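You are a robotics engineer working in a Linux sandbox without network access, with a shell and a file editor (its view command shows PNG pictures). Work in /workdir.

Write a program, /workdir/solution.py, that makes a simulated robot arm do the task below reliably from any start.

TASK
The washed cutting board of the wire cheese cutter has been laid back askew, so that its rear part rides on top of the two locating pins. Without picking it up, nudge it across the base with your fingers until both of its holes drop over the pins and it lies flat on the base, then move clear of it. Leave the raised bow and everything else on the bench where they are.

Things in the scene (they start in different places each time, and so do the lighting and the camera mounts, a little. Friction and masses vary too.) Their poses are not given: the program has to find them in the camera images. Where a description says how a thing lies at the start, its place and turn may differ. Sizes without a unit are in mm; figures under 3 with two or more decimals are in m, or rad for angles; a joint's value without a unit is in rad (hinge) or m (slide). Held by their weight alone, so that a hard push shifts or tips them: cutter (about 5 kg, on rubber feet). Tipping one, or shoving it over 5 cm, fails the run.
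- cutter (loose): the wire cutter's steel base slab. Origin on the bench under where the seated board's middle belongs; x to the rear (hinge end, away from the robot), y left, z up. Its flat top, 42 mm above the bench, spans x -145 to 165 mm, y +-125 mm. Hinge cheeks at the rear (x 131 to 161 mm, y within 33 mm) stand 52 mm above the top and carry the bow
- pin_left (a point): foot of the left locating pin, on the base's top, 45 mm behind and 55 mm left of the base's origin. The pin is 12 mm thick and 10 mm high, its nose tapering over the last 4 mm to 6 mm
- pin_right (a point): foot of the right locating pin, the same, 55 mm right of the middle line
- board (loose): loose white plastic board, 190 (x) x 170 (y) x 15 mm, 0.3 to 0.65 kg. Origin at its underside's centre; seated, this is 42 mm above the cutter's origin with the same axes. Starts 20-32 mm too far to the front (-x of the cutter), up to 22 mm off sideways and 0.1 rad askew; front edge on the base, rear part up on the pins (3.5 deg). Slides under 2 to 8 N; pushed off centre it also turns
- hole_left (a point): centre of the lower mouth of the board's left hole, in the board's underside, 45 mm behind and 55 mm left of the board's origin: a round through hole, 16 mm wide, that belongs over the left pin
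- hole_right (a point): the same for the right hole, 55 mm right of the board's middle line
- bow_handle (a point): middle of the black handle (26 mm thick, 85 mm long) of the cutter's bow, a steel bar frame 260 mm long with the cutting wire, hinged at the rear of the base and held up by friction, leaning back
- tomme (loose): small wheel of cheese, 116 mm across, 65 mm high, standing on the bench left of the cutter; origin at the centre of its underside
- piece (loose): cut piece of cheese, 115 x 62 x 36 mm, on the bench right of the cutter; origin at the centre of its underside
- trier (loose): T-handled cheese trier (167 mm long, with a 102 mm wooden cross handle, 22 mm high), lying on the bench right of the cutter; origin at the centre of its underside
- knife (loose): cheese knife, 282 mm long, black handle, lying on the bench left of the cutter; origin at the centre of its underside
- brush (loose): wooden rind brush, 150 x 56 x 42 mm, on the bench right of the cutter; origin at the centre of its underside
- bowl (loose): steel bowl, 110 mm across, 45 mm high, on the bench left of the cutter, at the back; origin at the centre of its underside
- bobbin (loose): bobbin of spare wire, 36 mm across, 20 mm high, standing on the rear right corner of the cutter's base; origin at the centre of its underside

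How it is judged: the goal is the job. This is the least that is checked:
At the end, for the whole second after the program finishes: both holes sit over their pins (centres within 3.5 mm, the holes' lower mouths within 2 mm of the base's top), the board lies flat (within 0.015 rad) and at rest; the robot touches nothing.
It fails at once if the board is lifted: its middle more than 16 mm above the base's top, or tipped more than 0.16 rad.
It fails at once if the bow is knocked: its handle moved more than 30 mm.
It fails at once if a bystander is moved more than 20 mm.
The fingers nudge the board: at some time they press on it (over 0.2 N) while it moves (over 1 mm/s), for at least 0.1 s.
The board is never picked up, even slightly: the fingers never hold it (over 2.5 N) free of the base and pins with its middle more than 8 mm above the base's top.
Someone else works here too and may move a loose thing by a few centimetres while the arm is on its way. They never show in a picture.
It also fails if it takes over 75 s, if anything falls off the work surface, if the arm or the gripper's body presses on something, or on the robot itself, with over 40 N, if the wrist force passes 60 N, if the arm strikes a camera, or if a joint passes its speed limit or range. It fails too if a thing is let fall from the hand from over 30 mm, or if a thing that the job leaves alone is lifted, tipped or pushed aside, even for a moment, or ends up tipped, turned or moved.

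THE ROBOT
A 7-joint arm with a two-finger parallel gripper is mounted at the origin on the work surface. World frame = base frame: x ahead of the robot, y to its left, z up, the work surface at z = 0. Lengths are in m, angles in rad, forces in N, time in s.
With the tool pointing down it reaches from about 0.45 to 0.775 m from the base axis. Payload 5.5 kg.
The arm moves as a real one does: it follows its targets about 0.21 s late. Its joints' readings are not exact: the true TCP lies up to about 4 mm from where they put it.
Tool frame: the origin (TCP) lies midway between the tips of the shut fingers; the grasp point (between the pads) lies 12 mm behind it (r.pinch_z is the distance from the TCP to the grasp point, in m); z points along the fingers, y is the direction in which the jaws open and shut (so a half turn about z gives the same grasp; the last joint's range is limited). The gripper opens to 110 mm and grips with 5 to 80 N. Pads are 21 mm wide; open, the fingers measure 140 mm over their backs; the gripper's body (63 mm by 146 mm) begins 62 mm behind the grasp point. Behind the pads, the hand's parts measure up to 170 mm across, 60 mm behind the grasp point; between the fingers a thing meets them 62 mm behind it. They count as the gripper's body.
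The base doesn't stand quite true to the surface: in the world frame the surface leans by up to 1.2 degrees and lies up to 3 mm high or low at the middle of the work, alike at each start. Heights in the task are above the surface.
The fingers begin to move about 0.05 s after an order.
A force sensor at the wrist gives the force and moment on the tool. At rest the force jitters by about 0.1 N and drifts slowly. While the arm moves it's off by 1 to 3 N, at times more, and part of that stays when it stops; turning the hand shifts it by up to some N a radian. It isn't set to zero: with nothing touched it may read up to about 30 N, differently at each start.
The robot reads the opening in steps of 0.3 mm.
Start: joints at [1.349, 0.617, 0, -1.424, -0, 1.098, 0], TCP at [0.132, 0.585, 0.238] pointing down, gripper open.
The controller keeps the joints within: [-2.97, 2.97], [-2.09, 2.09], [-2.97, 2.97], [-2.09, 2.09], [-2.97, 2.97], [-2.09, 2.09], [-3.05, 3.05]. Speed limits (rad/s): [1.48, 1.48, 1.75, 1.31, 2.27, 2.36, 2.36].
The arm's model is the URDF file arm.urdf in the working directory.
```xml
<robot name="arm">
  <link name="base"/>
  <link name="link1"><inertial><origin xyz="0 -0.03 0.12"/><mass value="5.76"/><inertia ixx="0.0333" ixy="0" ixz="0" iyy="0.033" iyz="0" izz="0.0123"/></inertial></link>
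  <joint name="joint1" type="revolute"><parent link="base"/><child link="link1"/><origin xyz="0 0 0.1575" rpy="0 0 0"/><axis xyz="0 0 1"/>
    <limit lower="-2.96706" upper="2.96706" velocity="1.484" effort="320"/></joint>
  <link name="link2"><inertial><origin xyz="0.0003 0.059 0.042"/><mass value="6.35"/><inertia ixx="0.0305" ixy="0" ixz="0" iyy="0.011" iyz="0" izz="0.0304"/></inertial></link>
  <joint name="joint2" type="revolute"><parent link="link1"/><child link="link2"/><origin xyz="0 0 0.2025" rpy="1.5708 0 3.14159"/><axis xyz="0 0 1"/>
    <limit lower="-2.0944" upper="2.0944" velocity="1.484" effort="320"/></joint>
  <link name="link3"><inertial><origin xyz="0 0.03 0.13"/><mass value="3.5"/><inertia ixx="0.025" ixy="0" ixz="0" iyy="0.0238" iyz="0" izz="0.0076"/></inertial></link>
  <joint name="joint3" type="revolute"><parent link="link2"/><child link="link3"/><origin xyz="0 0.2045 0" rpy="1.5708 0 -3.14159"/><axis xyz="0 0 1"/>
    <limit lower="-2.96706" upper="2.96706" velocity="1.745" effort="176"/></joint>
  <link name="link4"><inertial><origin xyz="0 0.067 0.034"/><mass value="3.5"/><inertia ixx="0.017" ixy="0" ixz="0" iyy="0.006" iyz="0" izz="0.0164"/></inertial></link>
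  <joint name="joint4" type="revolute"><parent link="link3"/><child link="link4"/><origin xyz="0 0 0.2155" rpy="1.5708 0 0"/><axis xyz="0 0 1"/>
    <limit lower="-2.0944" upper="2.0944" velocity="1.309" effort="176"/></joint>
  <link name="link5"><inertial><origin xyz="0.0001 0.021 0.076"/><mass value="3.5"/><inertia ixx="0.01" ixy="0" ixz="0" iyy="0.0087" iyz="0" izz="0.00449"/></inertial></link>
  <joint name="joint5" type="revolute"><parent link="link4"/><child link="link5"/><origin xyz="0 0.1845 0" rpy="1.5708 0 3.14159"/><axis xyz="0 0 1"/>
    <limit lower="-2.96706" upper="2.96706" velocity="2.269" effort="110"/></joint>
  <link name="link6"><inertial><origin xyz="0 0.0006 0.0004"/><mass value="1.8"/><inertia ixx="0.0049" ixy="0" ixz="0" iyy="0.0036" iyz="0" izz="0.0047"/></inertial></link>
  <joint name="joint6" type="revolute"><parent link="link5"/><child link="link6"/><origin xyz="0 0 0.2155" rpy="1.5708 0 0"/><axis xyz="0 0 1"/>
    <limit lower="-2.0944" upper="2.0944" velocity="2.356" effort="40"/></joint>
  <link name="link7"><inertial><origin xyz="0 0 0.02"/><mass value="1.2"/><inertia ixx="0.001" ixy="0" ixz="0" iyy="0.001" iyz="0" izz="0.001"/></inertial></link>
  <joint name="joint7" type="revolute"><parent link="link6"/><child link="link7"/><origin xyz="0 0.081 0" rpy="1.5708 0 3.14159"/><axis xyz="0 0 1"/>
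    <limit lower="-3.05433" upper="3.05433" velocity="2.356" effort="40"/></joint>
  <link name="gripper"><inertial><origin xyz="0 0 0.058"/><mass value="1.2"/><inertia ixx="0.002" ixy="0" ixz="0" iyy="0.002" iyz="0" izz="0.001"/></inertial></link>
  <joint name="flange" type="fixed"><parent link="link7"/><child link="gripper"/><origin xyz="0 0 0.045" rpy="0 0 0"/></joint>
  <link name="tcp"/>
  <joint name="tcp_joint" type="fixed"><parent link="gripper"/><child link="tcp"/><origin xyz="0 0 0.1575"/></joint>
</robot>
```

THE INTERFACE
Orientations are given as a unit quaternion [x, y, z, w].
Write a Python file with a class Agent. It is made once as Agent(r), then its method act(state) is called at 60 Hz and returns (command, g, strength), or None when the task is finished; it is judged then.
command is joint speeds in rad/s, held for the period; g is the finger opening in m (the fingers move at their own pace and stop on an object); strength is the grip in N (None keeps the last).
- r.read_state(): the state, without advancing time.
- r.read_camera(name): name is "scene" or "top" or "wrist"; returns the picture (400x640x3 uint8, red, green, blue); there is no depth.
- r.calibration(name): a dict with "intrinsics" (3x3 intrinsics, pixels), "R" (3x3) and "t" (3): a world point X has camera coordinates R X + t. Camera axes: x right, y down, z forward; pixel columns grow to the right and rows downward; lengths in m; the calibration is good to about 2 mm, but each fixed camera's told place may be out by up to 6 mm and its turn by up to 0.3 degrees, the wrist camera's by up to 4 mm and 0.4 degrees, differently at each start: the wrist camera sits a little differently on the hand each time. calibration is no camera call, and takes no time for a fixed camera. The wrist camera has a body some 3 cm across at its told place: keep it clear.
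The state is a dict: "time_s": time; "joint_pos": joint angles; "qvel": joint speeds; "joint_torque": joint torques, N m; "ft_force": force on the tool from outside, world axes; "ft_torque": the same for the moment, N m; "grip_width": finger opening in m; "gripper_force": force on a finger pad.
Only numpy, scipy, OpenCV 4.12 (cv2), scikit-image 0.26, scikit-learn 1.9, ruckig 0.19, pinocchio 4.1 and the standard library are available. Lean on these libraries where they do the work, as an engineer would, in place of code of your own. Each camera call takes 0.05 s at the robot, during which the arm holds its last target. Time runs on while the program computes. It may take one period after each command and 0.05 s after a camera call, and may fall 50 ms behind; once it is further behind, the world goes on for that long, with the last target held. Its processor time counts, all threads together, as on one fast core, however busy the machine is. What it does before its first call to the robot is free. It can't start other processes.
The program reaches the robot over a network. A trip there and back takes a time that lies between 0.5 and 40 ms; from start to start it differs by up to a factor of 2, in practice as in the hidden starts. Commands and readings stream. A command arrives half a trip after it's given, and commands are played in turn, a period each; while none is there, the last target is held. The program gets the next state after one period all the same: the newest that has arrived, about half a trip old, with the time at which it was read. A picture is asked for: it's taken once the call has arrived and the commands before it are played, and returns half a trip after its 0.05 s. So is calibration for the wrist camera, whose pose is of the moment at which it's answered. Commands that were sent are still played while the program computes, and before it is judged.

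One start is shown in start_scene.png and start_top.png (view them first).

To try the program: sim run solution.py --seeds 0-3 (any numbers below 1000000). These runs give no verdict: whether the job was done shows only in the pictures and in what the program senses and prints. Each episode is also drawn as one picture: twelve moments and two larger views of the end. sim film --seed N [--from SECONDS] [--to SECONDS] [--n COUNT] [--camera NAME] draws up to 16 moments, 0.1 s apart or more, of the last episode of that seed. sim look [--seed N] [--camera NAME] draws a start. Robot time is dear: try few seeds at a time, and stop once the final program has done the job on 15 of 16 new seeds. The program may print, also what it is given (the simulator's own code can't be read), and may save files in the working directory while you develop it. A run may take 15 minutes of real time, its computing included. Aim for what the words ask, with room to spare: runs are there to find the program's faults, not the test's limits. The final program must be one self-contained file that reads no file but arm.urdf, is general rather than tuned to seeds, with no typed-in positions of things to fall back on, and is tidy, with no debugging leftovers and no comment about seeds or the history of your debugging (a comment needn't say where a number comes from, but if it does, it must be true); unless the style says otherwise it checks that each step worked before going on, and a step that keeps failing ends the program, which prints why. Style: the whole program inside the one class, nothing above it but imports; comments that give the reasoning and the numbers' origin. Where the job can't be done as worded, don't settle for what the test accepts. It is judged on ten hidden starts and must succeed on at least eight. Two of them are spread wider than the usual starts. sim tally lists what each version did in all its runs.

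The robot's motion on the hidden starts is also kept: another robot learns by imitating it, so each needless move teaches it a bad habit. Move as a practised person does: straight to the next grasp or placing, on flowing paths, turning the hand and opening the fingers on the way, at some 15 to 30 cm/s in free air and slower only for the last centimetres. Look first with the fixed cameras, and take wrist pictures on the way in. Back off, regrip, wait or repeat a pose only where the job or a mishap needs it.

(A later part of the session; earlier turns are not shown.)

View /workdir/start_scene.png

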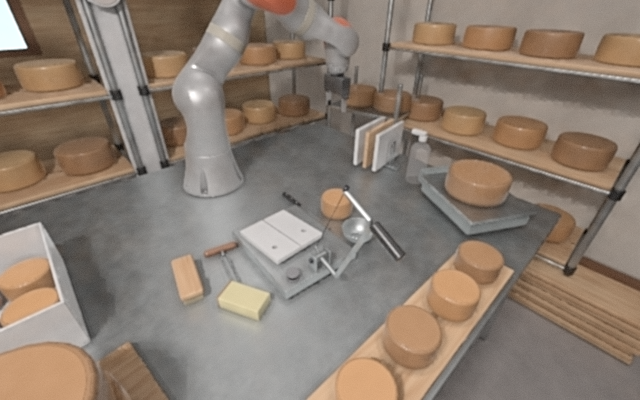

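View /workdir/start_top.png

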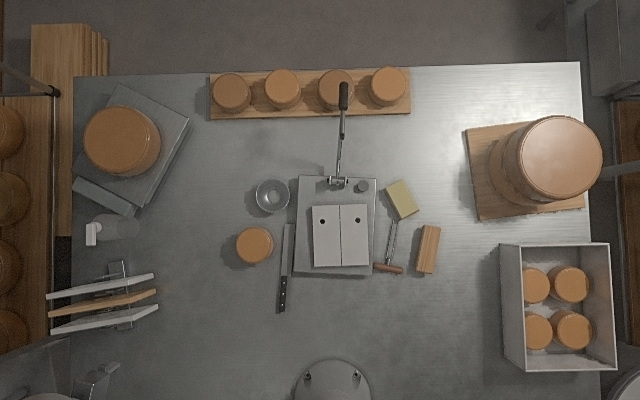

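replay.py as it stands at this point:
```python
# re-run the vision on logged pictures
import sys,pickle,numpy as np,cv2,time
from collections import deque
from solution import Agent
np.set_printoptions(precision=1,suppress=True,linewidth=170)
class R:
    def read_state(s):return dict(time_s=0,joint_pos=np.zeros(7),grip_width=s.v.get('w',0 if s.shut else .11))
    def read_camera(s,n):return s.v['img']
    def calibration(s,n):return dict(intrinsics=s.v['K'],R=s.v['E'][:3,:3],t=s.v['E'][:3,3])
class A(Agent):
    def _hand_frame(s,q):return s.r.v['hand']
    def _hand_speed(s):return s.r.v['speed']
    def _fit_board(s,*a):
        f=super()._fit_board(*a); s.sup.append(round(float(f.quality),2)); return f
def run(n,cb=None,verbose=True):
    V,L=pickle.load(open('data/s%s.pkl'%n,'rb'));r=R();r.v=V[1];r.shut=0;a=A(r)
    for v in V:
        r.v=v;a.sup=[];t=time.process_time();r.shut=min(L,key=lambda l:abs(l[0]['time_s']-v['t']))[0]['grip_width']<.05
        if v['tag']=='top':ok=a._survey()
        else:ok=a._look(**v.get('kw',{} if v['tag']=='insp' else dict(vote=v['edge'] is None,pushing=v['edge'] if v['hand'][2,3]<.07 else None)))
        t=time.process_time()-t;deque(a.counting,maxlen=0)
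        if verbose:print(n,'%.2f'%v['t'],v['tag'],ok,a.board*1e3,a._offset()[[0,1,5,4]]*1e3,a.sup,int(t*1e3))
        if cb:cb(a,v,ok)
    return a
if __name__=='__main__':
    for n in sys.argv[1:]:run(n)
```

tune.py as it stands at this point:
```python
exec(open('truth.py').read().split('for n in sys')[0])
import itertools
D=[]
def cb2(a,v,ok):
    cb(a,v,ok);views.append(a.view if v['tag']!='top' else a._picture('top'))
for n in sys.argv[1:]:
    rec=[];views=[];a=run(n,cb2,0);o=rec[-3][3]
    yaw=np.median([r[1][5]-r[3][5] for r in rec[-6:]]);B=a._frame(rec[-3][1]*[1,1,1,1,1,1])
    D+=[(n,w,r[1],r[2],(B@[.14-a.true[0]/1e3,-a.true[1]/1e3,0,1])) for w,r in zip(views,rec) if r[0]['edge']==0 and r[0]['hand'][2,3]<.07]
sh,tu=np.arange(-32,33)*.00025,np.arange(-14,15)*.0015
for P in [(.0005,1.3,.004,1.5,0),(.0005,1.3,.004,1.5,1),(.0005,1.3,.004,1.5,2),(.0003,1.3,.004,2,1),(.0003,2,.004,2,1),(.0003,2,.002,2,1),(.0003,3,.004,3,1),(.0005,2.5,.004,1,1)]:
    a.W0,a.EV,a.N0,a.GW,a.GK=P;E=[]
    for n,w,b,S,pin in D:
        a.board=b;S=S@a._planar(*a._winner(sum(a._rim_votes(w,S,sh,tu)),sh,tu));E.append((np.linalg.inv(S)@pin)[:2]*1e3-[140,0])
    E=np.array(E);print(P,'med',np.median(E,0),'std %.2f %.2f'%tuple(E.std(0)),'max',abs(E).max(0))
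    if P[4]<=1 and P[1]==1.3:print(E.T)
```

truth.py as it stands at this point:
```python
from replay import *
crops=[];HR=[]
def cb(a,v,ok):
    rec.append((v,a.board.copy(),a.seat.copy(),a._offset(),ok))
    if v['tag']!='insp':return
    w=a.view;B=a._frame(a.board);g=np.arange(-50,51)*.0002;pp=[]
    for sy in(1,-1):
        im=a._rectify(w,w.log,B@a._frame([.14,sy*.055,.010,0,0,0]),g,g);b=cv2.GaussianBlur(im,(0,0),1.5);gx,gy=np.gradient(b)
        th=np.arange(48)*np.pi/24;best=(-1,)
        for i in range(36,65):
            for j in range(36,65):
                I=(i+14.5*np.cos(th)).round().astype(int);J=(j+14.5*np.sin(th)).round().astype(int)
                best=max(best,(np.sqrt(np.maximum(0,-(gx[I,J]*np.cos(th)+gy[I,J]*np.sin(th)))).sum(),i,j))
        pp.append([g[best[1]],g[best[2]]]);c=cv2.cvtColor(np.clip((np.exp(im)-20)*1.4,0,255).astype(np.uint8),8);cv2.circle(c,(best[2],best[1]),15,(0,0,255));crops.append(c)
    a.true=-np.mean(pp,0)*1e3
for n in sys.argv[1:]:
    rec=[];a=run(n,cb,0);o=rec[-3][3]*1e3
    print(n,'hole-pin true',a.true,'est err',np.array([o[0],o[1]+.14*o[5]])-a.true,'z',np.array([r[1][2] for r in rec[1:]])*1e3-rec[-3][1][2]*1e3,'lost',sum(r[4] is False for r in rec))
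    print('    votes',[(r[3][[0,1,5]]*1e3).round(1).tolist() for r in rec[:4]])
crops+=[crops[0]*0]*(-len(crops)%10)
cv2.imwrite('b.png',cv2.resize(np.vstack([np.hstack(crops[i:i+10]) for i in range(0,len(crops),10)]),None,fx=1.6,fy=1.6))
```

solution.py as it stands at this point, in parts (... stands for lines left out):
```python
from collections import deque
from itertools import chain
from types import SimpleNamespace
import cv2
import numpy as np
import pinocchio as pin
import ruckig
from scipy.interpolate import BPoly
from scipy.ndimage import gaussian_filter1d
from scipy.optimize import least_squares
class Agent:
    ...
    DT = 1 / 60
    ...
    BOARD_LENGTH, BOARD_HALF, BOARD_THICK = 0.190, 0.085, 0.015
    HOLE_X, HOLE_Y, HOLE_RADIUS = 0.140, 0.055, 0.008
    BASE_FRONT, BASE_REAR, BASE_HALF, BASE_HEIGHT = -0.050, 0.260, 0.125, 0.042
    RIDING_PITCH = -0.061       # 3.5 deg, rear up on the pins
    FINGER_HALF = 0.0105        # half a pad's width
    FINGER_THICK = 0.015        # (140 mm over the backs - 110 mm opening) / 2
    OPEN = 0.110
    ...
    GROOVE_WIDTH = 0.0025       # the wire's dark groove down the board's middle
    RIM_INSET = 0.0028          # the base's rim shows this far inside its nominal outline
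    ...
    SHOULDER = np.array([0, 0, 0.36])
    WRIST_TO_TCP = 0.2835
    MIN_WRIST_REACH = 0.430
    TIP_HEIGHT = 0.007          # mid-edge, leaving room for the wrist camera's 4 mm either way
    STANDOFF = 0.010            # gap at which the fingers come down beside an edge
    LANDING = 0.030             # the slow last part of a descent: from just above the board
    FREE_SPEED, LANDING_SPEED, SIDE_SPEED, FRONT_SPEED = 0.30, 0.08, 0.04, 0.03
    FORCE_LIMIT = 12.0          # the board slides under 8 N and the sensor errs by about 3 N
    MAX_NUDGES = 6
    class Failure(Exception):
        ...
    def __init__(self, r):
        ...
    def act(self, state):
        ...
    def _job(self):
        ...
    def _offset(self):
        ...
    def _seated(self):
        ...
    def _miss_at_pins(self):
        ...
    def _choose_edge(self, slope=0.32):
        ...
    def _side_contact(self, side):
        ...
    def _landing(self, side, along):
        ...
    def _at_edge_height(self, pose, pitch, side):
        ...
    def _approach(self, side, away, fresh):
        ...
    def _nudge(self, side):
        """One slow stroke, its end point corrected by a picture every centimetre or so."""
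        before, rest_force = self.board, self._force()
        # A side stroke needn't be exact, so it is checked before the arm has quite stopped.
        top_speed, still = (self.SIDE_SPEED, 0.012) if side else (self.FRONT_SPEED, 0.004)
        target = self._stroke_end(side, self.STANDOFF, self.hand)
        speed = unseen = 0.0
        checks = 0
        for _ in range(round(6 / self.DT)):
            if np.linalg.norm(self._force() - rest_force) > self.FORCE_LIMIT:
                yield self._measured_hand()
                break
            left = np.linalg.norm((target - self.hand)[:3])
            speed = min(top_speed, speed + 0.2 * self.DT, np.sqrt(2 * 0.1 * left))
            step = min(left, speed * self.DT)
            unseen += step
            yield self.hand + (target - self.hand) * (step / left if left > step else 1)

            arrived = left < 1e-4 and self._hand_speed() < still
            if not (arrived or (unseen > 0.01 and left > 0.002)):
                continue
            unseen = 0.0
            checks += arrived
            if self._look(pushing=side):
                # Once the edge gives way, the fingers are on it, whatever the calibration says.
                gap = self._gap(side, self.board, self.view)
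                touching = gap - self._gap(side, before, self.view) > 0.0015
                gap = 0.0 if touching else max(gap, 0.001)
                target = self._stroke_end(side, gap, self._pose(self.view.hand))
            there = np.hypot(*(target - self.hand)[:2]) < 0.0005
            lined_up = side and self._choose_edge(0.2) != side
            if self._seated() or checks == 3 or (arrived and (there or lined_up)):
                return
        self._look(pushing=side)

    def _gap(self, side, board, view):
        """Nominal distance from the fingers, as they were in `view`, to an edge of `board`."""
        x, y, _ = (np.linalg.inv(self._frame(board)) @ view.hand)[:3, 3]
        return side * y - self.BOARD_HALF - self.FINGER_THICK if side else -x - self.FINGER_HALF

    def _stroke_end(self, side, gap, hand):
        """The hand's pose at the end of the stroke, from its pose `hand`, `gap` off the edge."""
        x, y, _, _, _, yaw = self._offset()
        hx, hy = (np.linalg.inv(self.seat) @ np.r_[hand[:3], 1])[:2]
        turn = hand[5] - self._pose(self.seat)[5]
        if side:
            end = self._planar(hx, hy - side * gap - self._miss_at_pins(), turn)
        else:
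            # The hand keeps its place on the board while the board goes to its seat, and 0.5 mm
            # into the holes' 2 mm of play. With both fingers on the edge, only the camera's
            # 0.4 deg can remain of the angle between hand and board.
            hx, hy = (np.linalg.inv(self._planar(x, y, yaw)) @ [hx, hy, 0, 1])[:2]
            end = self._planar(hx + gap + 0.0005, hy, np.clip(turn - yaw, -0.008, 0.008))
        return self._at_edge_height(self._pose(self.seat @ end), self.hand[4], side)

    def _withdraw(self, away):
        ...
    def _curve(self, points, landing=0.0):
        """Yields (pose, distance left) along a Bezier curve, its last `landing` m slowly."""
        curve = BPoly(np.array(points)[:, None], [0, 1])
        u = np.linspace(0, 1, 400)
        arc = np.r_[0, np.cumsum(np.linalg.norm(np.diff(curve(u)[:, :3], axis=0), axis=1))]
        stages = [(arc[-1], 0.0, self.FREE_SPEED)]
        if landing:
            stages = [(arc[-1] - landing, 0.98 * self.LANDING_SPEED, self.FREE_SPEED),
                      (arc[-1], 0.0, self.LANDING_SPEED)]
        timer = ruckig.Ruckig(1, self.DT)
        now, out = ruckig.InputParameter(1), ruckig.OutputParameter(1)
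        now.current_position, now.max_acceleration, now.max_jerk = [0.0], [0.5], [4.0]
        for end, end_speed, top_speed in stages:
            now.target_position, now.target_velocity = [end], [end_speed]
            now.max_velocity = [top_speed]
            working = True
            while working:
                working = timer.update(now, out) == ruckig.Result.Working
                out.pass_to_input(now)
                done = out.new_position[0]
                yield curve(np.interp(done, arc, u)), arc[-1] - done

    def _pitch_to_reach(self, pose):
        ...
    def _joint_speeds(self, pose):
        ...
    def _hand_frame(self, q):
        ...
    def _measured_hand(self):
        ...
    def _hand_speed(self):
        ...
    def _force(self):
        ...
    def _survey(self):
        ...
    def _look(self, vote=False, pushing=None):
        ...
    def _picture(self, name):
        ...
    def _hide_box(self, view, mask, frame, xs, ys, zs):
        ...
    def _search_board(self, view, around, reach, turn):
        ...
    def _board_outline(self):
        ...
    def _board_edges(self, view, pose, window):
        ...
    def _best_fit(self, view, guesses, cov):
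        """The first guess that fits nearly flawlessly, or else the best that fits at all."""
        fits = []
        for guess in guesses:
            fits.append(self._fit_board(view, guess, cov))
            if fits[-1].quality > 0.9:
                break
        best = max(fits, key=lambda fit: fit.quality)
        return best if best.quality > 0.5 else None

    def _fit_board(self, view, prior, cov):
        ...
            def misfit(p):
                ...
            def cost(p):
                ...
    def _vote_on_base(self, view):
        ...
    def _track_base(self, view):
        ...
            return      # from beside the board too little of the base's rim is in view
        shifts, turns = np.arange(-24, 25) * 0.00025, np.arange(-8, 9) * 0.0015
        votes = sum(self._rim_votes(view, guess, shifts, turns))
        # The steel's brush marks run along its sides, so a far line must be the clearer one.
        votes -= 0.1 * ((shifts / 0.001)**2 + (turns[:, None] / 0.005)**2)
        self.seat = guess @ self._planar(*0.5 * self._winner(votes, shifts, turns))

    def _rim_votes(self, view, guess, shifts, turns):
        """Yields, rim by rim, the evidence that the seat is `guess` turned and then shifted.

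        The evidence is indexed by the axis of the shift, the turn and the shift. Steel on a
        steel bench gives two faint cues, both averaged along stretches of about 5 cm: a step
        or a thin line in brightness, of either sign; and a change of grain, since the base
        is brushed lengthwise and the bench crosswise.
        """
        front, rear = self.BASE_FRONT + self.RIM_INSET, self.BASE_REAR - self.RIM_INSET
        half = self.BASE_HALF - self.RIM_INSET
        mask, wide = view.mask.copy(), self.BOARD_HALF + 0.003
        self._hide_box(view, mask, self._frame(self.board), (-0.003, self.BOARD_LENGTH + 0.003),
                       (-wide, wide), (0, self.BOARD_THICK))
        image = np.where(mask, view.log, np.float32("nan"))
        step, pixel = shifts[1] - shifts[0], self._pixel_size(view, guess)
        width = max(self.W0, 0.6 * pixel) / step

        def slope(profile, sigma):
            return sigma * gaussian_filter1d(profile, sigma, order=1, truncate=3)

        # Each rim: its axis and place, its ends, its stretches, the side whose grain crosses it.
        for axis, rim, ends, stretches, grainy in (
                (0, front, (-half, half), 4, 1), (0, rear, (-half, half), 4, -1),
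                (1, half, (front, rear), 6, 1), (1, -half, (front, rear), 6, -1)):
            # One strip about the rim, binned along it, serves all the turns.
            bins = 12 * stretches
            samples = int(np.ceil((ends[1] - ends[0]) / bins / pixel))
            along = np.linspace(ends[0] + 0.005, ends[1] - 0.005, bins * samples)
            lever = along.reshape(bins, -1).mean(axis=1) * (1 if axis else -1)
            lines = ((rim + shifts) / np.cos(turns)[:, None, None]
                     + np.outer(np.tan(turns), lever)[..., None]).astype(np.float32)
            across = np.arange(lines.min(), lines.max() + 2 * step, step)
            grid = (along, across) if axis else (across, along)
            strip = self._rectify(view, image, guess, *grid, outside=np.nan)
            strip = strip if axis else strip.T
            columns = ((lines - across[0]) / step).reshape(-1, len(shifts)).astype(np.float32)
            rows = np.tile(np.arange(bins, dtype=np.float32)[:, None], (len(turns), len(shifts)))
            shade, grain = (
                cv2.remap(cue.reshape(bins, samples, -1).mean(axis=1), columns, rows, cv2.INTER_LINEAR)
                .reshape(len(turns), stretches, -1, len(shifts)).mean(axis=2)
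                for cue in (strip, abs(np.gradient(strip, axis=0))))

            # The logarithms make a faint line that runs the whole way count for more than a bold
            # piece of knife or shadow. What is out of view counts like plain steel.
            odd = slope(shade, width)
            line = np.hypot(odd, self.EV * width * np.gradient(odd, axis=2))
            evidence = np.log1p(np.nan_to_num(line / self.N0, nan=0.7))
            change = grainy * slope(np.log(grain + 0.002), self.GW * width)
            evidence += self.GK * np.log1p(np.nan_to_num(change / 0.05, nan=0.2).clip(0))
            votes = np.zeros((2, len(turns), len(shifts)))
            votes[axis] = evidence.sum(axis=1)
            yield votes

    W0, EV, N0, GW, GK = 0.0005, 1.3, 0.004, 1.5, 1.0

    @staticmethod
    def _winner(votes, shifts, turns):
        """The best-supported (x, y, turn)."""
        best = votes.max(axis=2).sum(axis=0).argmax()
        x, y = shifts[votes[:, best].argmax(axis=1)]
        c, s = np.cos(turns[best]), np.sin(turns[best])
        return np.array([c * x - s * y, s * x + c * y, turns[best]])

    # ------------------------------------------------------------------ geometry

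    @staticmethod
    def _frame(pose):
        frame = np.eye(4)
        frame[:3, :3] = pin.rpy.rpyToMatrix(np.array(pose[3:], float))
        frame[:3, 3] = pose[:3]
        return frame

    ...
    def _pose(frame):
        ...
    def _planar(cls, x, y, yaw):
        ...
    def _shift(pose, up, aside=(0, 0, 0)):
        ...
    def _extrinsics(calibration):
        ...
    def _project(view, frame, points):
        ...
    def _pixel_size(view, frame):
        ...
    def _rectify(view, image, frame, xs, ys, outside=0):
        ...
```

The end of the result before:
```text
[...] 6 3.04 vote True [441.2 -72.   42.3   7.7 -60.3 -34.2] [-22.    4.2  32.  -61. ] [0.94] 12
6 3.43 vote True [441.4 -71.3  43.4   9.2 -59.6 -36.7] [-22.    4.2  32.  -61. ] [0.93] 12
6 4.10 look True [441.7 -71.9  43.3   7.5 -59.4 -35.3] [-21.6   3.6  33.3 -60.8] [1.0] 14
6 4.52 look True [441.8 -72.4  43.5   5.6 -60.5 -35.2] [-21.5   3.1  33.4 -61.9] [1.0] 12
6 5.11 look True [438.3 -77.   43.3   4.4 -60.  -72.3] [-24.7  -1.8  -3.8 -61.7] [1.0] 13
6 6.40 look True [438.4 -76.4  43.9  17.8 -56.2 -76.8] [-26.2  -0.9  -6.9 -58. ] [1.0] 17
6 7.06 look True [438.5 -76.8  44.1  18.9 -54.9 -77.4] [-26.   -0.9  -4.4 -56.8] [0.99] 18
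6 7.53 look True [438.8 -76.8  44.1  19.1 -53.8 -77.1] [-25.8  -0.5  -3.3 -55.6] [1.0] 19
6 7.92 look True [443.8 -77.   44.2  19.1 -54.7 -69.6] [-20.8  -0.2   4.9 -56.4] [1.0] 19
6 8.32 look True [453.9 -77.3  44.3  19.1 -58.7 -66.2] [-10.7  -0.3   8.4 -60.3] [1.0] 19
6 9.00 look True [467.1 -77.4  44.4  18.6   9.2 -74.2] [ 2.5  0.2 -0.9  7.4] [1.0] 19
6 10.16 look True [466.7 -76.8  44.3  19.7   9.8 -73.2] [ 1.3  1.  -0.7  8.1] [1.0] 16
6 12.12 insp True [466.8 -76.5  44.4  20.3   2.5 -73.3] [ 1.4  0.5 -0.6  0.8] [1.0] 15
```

```bash
cd /workdir; export OMP_NUM_THREADS=1; sed -i 's/(-half, half), 4,/(-half, half), 8,/g; s/(front, rear), 6,/(front, rear), 10,/g; s/bins = 12 \* stretches/bins = 6 * stretches/; s/about 5 cm: a step/about 3 cm: a step/' solution.py
sed -i 's/    a.true=-np.mean(pp,0)\*1e3/&;a.tyaw=-(pp[0][0]-pp[1][0])\/.11/' truth.py
cat > tune.py <<'E'
exec(open('truth.py').read().split('for n in sys')[0])
D={'front':[],'vote':[],'top':[]}
def cb2(a,v,ok):
    cb(a,v,ok);views.append(a.view if v['tag']!='top' else a._picture('top'))
for n in sys.argv[1:]:
    rec=[];views=[];a=run(n,cb2,0);o=rec[-3][3]
    S=rec[-3][2]@a._planar(*o[[0,1,5]])@a._planar(.14-a.true[0]/1e3,-a.true[1]/1e3,a.tyaw)@a._planar(-.14,0,0)
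    rel=a._planar(*a._pose(np.linalg.inv(S)@a._frame(rec[4][1]))[[0,1,5]]);print(n,a._pose(rel)[[0,1,5]]*1e3)
    for i,(w,r) in enumerate(zip(views,rec)):
        if r[0]['edge']==0 and r[0]['hand'][2,3]<.07:D['front'].append((w,r[1],S))
        if i<4:D['vote' if i else 'top'].append((w,r[1],a._frame(r[1])@a._frame([0,0,0,0,.061,0])@np.linalg.inv(rel)))
sh,tu=np.arange(-40,41)*.00025,np.arange(-14,15)*.0015
for P in eval(open('params.txt').read()):
  a.W0,a.EV,a.N0,a.GW,a.GK=P;print(P)
  for k in D:
    E=[]
    for w,b,S in D[k]:
        a.board=b;s2=sh*(2 if k=='top' else 1);V=sum(a._rim_votes(w,S,s2,tu));V-=1e-3*abs(s2);x,y,t=a._winner(V,s2,tu);E.append([x,y+.14*t,t])
    E=np.array(E)*1e3;print('   ',k,'med',np.median(E,0),'mad',np.median(abs(E-np.median(E,0)),0),'>2',(abs(E)>[2,2,10]).sum(0),'of',len(E))
E
echo "[(.0005,1.3,.004,1.5,0),(.0005,1.3,.004,1.5,.4),(.0005,1.3,.004,1.5,1),(.0003,1.3,.004,2,0),(.0003,2.5,.004,2,0),(.0003,2.5,.008,2,0),(.0003,2.5,.004,3,.5),(.0003,5,.01,2,0),(.0003,2,.004,5,1)]" > params.txt; python3 tune.py 0 1 2 3 4 5 6
```

```text
0 [-21.4   4.2   7.3]
1 [-28.9  12.3  12.9]
2 [-22.3  -6.7 -49. ]
3 [-27.   -4.8  44.5]
4 [-27.7  24.6  -4.3]
5 [-26.    5.2 -85.8]
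6 [-25.3   4.1  36.5]
(0.0005, 1.3, 0.004, 1.5, 0)
    front med [0.4 0.1 0. ] mad [0.6 0.7 1.5] >2 [3 3 4] of 30
    vote med [0.  0.8 0. ] mad [0.  0.5 4.5] >2 [3 3 2] of 21
    top med [ 0.   0.8 -1.5] mad [0.5 0.9 1.5] >2 [0 2 0] of 7
(0.0005, 1.3, 0.004, 1.5, 0.4)
    front med [ 0.4 -0.3 -0.8] mad [0.6 0.8 3.8] >2 [3 7 9] of 30
    vote med [0.  0.6 1.5] mad [0.2 1.2 6. ] >2 [4 4 5] of 21
    top med [ 0.   1.1 -1.5] mad [1.  0.5 4.5] >2 [2 3 0] of 7
(0.0005, 1.3, 0.004, 1.5, 1)
    front med [0.4 0.3 0. ] mad [0.6 0.9 6.8] >2 [4 8 8] of 30
    vote med [-0.   0.6 -3. ] mad [0.5 1.3 7.5] >2 [5 4 4] of 21
    top med [ 0.   1.5 -1.5] mad [2.  0.7 4.5] >2 [3 3 1] of 7
(0.0003, 1.3, 0.004, 2, 0)
    front med [0.  0.4 0. ] mad [0.7 0.5 1.5] >2 [3 1 0] of 30
    vote med [0.  0.8 0. ] mad [0.2 0.5 4.5] >2 [3 2 2] of 21
    top med [ 0.   0.8 -1.5] mad [0.5 0.9 1.5] >2 [0 2 0] of 7
(0.0003, 2.5, 0.004, 2, 0)
    front med [ 0.   0.1 -0.8] mad [0.5 0.4 2.2] >2 [3 0 0] of 30
    vote med [-0.   0.9  0. ] mad [0.5 0.5 4.5] >2 [3 3 2] of 21
    top med [ 0.   2.4 -1.5] mad [1.  1.3 3. ] >2 [1 4 0] of 7
(0.0003, 2.5, 0.008, 2, 0)
    front med [0. 0. 0.] mad [0.5 0.4 1.5] >2 [3 0 0] of 30
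    vote med [-0.  1.  0.] mad [0.5 0.5 4.5] >2 [2 4 2] of 21
    top med [ 0.   2.4 -1.5] mad [1.  1.3 3. ] >2 [1 4 0] of 7
(0.0003, 2.5, 0.004, 3, 0.5)
    front med [ 0.  -0.2 -1.5] mad [0.5 0.5 3. ] >2 [3 2 2] of 30
    vote med [-0.   0.5  0. ] mad [0.8 0.7 4.5] >2 [6 4 1] of 21
    top med [ 0.5  2.1 -1.5] mad [1.5 0.9 1.5] >2 [1 4 0] of 7
(0.0003, 5, 0.01, 2, 0)
    front med [ 0.   0.  -0.8] mad [0.5 0.3 2.2] >2 [3 0 0] of 30
    vote med [-0.  1.  0.] mad [0.5 0.4 3. ] >2 [3 4 2] of 21
    top med [-1.   2.2 -1.5] mad [2.  0.7 4.5] >2 [3 5 0] of 7
(0.0003, 2, 0.004, 5, 1)
    front med [ 0.  -0.3  0. ] mad [0.5 0.5 1.5] >2 [3 1 1] of 30
    vote med [-0.   1.   1.5] mad [1.3 0.9 3. ] >2 [7 5 3] of 21
    top med [0.  2.2 0. ] mad [1.  1.2 1.5] >2 [1 4 0] of 7
```

```bash
cd /workdir; export OMP_NUM_THREADS=1; python3 - <<'E'
s=open('solution.py').read()
def rep(a,b):
    global s
    assert s.count(a)==1,(s.count(a),a)
    s=s.replace(a,b)
def block(a,b,new):
    global s
    i=s.index(a);j=s.index(b,i);s=s[:i]+new+s[j:]
block("    def _rim_votes","    @staticmethod\n    def _winner",'''    def _rim_votes(self, view, guess, shifts, turns):
        """Yields, rim by rim, the evidence that the seat is `guess` turned and then shifted.

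        The evidence is indexed by the axis of the shift, the turn and the shift. Steel on a
        steel bench shows only as a faint step or a thin line, of either sign; averaging along
        stretches of about 3 cm lifts it out of the noise.
        """
        front, rear = self.BASE_FRONT + self.RIM_INSET, self.BASE_REAR - self.RIM_INSET
        half = self.BASE_HALF - self.RIM_INSET
        mask, wide = view.mask.copy(), self.BOARD_HALF + 0.003
        self._hide_box(view, mask, self._frame(self.board), (-0.003, self.BOARD_LENGTH + 0.003),
                       (-wide, wide), (0, self.BOARD_THICK))
        image = np.where(mask, view.log, np.float32("nan"))
        step, pixel = shifts[1] - shifts[0], self._pixel_size(view, guess)
        width = max(0.0003, 0.6 * pixel) / step
        # From near by, the rim's bevel shows as a line, which tells it from a shadow's step.
        line_weight = 2.5 if pixel < 0.002 else 1.3

        for axis, rim, ends, stretches in (
                (0, front, (-half, half), 8), (0, rear, (-half, half), 8),
                (1, half, (front, rear), 10), (1, -half, (front, rear), 10)):
            # One strip about the rim, binned along it, is sheared to each of the turns.
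            bins = 6 * stretches
            samples = int(np.ceil((ends[1] - ends[0]) / bins / pixel))
            along = np.linspace(ends[0] + 0.005, ends[1] - 0.005, bins * samples)
            lever = along.reshape(bins, -1).mean(axis=1) * (1 if axis else -1)
            lines = ((rim + shifts) / np.cos(turns)[:, None, None]
                     + np.outer(np.tan(turns), lever)[..., None])
            across = np.arange(lines.min(), lines.max() + 2 * step, step)
            if axis:
                strip = self._rectify(view, image, guess, along, across, outside=np.nan)
            else:
                strip = self._rectify(view, image, guess, across, along, outside=np.nan).T
            strip = strip.reshape(bins, samples, -1).mean(axis=1)
            columns = ((lines - across[0]) / step).reshape(-1, len(shifts)).astype(np.float32)
            rows = np.tile(np.arange(bins, dtype=np.float32)[:, None], (len(turns), len(shifts)))
            sheared = cv2.remap(strip, columns, rows, cv2.INTER_LINEAR)
            profile = sheared.reshape(len(turns), stretches, -1, len(shifts)).mean(axis=2)

            slope = width * gaussian_filter1d(profile, width, order=1, truncate=3)
            contrast = np.hypot(slope, line_weight * width * np.gradient(slope, axis=2))
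            # The logarithm makes a faint line that runs the whole way count for more than a bold
            # piece of knife or shadow. What is out of view counts about like plain steel.
            votes = np.zeros((2, len(turns), len(shifts)))
            votes[axis] = np.log1p(np.nan_to_num(contrast / 0.006, nan=0.7)).sum(axis=1)
            yield votes

''')
rep("def _stroke_end(self, side, gap, hand):","def _stroke_end(self, side, gap, hand):")
rep('''                gap = 0.0 if touching else max(gap, 0.001)
''','''                gap = 0.0 if touching else max(gap, 0.001)
                # Still up at the end of a front stroke, the board is probably caught on the
                # tapers, which centre it if it is pushed on through the holes' 2 mm of play.
                if checks and not side:
                    gap += 0.002
''')
rep(''' while the board goes to its seat, and 0.5 mm
            # into the holes' 2 mm of play. With both fingers on the edge, only the camera's
            # 0.4 deg can remain of the angle between hand and board.''',''' while the board goes to its seat. With both
            # fingers on the edge, only the camera's 0.4 deg can remain of the angle between them.''')
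rep("hx + gap + 0.0005","hx + gap")
rep("[0.0], [0.5], [4.0]","[0.0], [0.65], [5.0]")
rep("fits[-1].quality > 0.9","fits[-1].quality > 0.88")
open('solution.py','w').write(s)
E
python3 truth.py 0 1 2 3 4 5 6
cat > dist.py <<'E'
from replay import *
import copy
rng=np.random.default_rng(0);N=[0,0,0];T=[]
def cb(a,v,ok):
    if v['tag'] in('top','insp') or v.get('kw',{}).get('pushing') is not None or v['hand'][2,3]<.08 or a._seated():return
    keep=a.board,a.board_cov,a.seat,a.votes,a.view
    for _ in range(12):
        d=rng.uniform(.012,.06);th=rng.choice([rng.uniform(0,6.3),rng.uniform(0,6.3),np.pi,0]);M=a._frame(keep[0])@a._planar(d*np.cos(th),d*np.sin(th),rng.choice([0,rng.uniform(-.2,.2)]))
        a.board=keep[0].copy();a.board[[0,1,5]]=a._pose(M)[[0,1,5]];a.board_cov=keep[1];a.seat=a._frame(a.board)@np.linalg.inv(a._frame(keep[0]))@keep[2];a.votes=0.;a.sup=[];a.counting=iter(())
        t=time.process_time();ok=a._look(vote=True);T.append(time.process_time()-t);e=np.hypot(*(a.board-keep[0])[:2]);k=1 if not ok else 2 if e>.002 else 0;N[k]+=1
        if k:print(n,v['t'],['','lost','WRONG'][k],round(d,3),round(th,2),round(e,4),a.sup)
    a.board,a.board_cov,a.seat,a.votes,a.view=keep;a.counting=iter(())
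for n in sys.argv[1:]:run(n,cb,0)
print(N,np.percentile(T,[50,90,100])*1e3)
E
python3 dist.py 0 1 2 3 4 5 6
mkdir -p tops; for s in $(seq 500 539); do p=$(sim look --seed $s --camera top | awk '{print $2}'); cp $p tops/$s.png; done
cat > tops.py <<'E'
from replay import *
import glob
V,L=pickle.load(open('data/s3.pkl','rb'));o=[]
for f in sorted(glob.glob('tops/*')):
    r=R();r.v=V[1];r.shut=0;a=A(r);a.sup=[];r.v=dict(V[0],img=cv2.imread(f)[:,:,::-1].copy());a._survey();w=a._picture('top');x,y,t=a._offset()[[0,1,5]]*1e3
    print(f,a.board[[0,1,5]]*1e3,np.array([x,y+.095*t,t]),a._choose_edge(),a.sup)
    S=a.seat@a._planar(0,0,np.pi);im=np.ascontiguousarray(a._rectify(w,w.colour,S,np.arange(-.285,.075,.0015),np.arange(-.15,.15,.0015))[:,:,::-1]*1.3).clip(0,255).astype(np.uint8)
    for X in(-.2572,.0472):
        for Y in(-.1222,0,.1222):cv2.circle(im,(round((Y+.15)/.0015),round((X+.285)/.0015)),1,(0,0,255),-1)
    o.append(im)
cv2.imwrite('a.png',np.vstack([np.hstack(o[i:i+8]) for i in range(0,40,8)]))
E
python3 tops.py
```

View /workdir/a.png

```text
0 hole-pin true [ 0.2 -0. ] est err [-0.1 -0.6] z [-1.3 -2.1 -0.3 -0.2 -0.3 -0.2  0.   0.2  0.3] lost 0
    votes [[-21.0, 3.3, 8.0], [-21.0, 3.3, 8.0], [-21.0, 3.8, 8.0], [-21.0, 4.9, 4.0]]
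1 hole-pin true [ 2. -0.] est err [ 0.3 -0.3] z [-1.5 -1.4 -1.  -0.9 -1.  -1.1 -0.4 -0.2 -0.1 -0.   0.1  0.   0.  -0.1 -0.1] lost 0
    votes [[-25.0, 11.0, 20.0], [-26.5, 12.2, 12.0], [-27.0, 12.8, 8.0], [-27.0, 12.8, 8.0]]
2 hole-pin true [0.3 0.6] est err [0.8 0.1] z [-0.7 -1.5 -1.2 -1.6 -1.4 -1.5 -1.4 -0.7 -0.9 -0.5 -0.3 -0.2  0.   0.  -0. ] lost 0
    votes [[-24.0, -9.8, -48.0], [-23.0, -9.9, -44.0], [-23.0, -9.9, -44.0], [-23.0, -9.9, -44.0]]
3 hole-pin true [0.3 0.4] est err [ 0.2 -0.2] z [-1.1 -0.7 -0.4 -0.2 -0.2 -0.1 -0.   0.  -0.1  0.1] lost 0
    votes [[-27.0, -5.1, 44.0], [-26.0, -5.9, 52.0], [-26.5, -5.1, 44.0], [-26.5, -5.1, 44.0]]
4 hole-pin true [0.7 0.4] est err [-0.3 -0.6] z [-1.  -0.2  0.2  0.3  0.3  0.3  0.1 -0.6 -0.4 -0.2 -0.1 -0.1  0.   0.1  0.2] lost 0
    votes [[-28.0, 19.0, 0.0], [-27.5, 23.0, 0.0], [-27.5, 24.6, -4.0], [-27.5, 24.6, -4.0]]
5 hole-pin true [1.9 0.2] est err [-0.4 -0.1] z [ 0.7  1.1  2.   1.6  1.4  1.4  0.7  0.1 -0.  -0.   0.   0.  -0.  -0. ] lost 0
    votes [[-26.4, 3.4, -92.0], [-27.4, 4.9, -92.0], [-27.9, 5.4, -92.0], [-27.9, 5.4, -92.0]]
6 hole-pin true [ 0.4 -0.1] est err [ 0.3 -0.3] z [-3.3 -2.1 -1.  -1.1 -1.  -1.1 -0.5 -0.3 -0.3 -0.2 -0.1  0.  -0.1 -0. ] lost 0
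    votes [[-25.5, 4.8, 28.0], [-22.0, 2.6, 36.0], [-22.0, 3.2, 32.0], [-22.0, 3.7, 32.0]]
[312, 0, 0] [39.8 46.  74.9]
tops/500.png [417.8 153.3 -49.4] [-23.5  -8.3 -12. ] -1 [1.0]
tops/501.png [410.3 146.  -36.9] [-20.  -18.1 -60. ] -1 [1.0]
tops/502.png [361.   79.5   6.3] [-30.5   8.9  20. ] 1 [0.96]
tops/503.png [407.2  75.2 145.4] [-25.9  12.5  80. ] 1 [0.96]
tops/504.png [427.1 -85.5 148.4] [-30.   -1.3  32. ] 0 [1.0]
tops/505.png [ 481.6 -124.8  337.7] [-26.5 -17.5  44. ] -1 [1.0]
tops/506.png [418.7 -12.2 -46.5] [-27.5  20.3  12. ] 1 [1.0]
tops/507.png [432.6   8.1  93.6] [-29.4   2.5  72. ] 0 [1.0]
tops/508.png [ 448.5  -12.2 -176.1] [-25.   18.1 -20. ] 1 [1.0]
tops/509.png [405.  105.3   2.6] [-31.  -17.1 -60. ] -1 [0.98]
tops/510.png [359.9  58.8 -62.5] [-29.  -14.9 -20. ] -1 [0.96]
tops/511.png [405.8  20.8 331.4] [-23.4 -15.8  76. ] -1 [1.0]
tops/512.png [ 358.5  195.1 -204.7] [-26.4  16.5 -72. ] 1 [1.0]
tops/513.png [417.1  29.6 -39.6] [-22.5 -18.7 -32. ] -1 [1.0]
tops/514.png [371.7 -36.6  -1.9] [-22.5  11.1   8. ] 1 [0.86, 0.5, 0.39]
tops/515.png [ 460.6 -117.1  256.1] [-24.   21.6  16. ] 1 [1.0]
tops/516.png [379.5  18.3  92.5] [-24.9 -17.5  72. ] -1 [1.0]
tops/517.png [ 371.4   30.  -118.7] [-21.5 -10.6  56. ] -1 [1.0]
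tops/518.png [342.6 189.8 205.8] [-25.9  17.8  84. ] 1 [1.0]
tops/519.png [ 415.5 -128.6  -41.5] [-19.5  -2.1 -60. ] 0 [1.0]
tops/520.png [444.5 148.7 -63.9] [-28.5   7.    0. ] 0 [1.0]
tops/521.png [ 348.4 -145.8 -209.1] [-23.  -18.3 -40. ] -1 [0.96]
tops/522.png [ 354.1  -20.7 -135.3] [-27.    6.3 -24. ] 0 [0.98]
tops/523.png [407.3  31.4  12.6] [-25.5 -10.1 -60. ] -1 [0.92]
tops/524.png [ 442.8  136.5 -155.8] [-24.4  11.8 -76. ] 0 [1.0]
tops/525.png [380.2 -59.2 -98.5] [-19.9  -2.3  76. ] 0 [1.0]
tops/526.png [ 418.4  107.3 -330.6] [ -22.4  -19.9 -100. ] -1 [1.0]
tops/527.png [400.6  41.5  21.2] [-25.5  17.6 -20. ] 1 [1.0]
tops/528.png [ 407.4   76.2 -202.6] [-24.9  -7.4 -64. ] -1 [1.0]
tops/529.png [ 404.   -55.8 -113. ] [-24.5  -5.    0. ] 0 [1.0]
tops/530.png [422.6 -25.7 132.8] [-18.8  -2.5 108. ] 0 [1.0]
tops/531.png [369.2 183.9 210.3] [-28.   13.2  24. ] 1 [1.0]
tops/532.png [402.4 -48.  304.3] [-26.5 -19.   36. ] -1 [1.0]
tops/533.png [444.6 -40.2 -44.5] [-26.5 -18.3  32. ] -1 [1.0]
tops/534.png [415.4 176.7 183.5] [-27.9  18.4 -96. ] 1 [1.0]
tops/535.png [ 428.8 -121.8   73.5] [-27.5 -19.1 -16. ] -1 [1.0]
tops/536.png [445.9 -73.6 120.4] [-25.4 -16.7 -76. ] -1 [1.0]
tops/537.png [375.9 -14.5  13.3] [-26.5 -17.  -36. ] -1 [1.0]
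tops/538.png [ 397.1  126.  -217. ] [-30.   1.   0.] 0 [1.0]
tops/539.png [378.2  62.9 -18.4] [-22.9  17.3  84. ] 1 [0.98]
```

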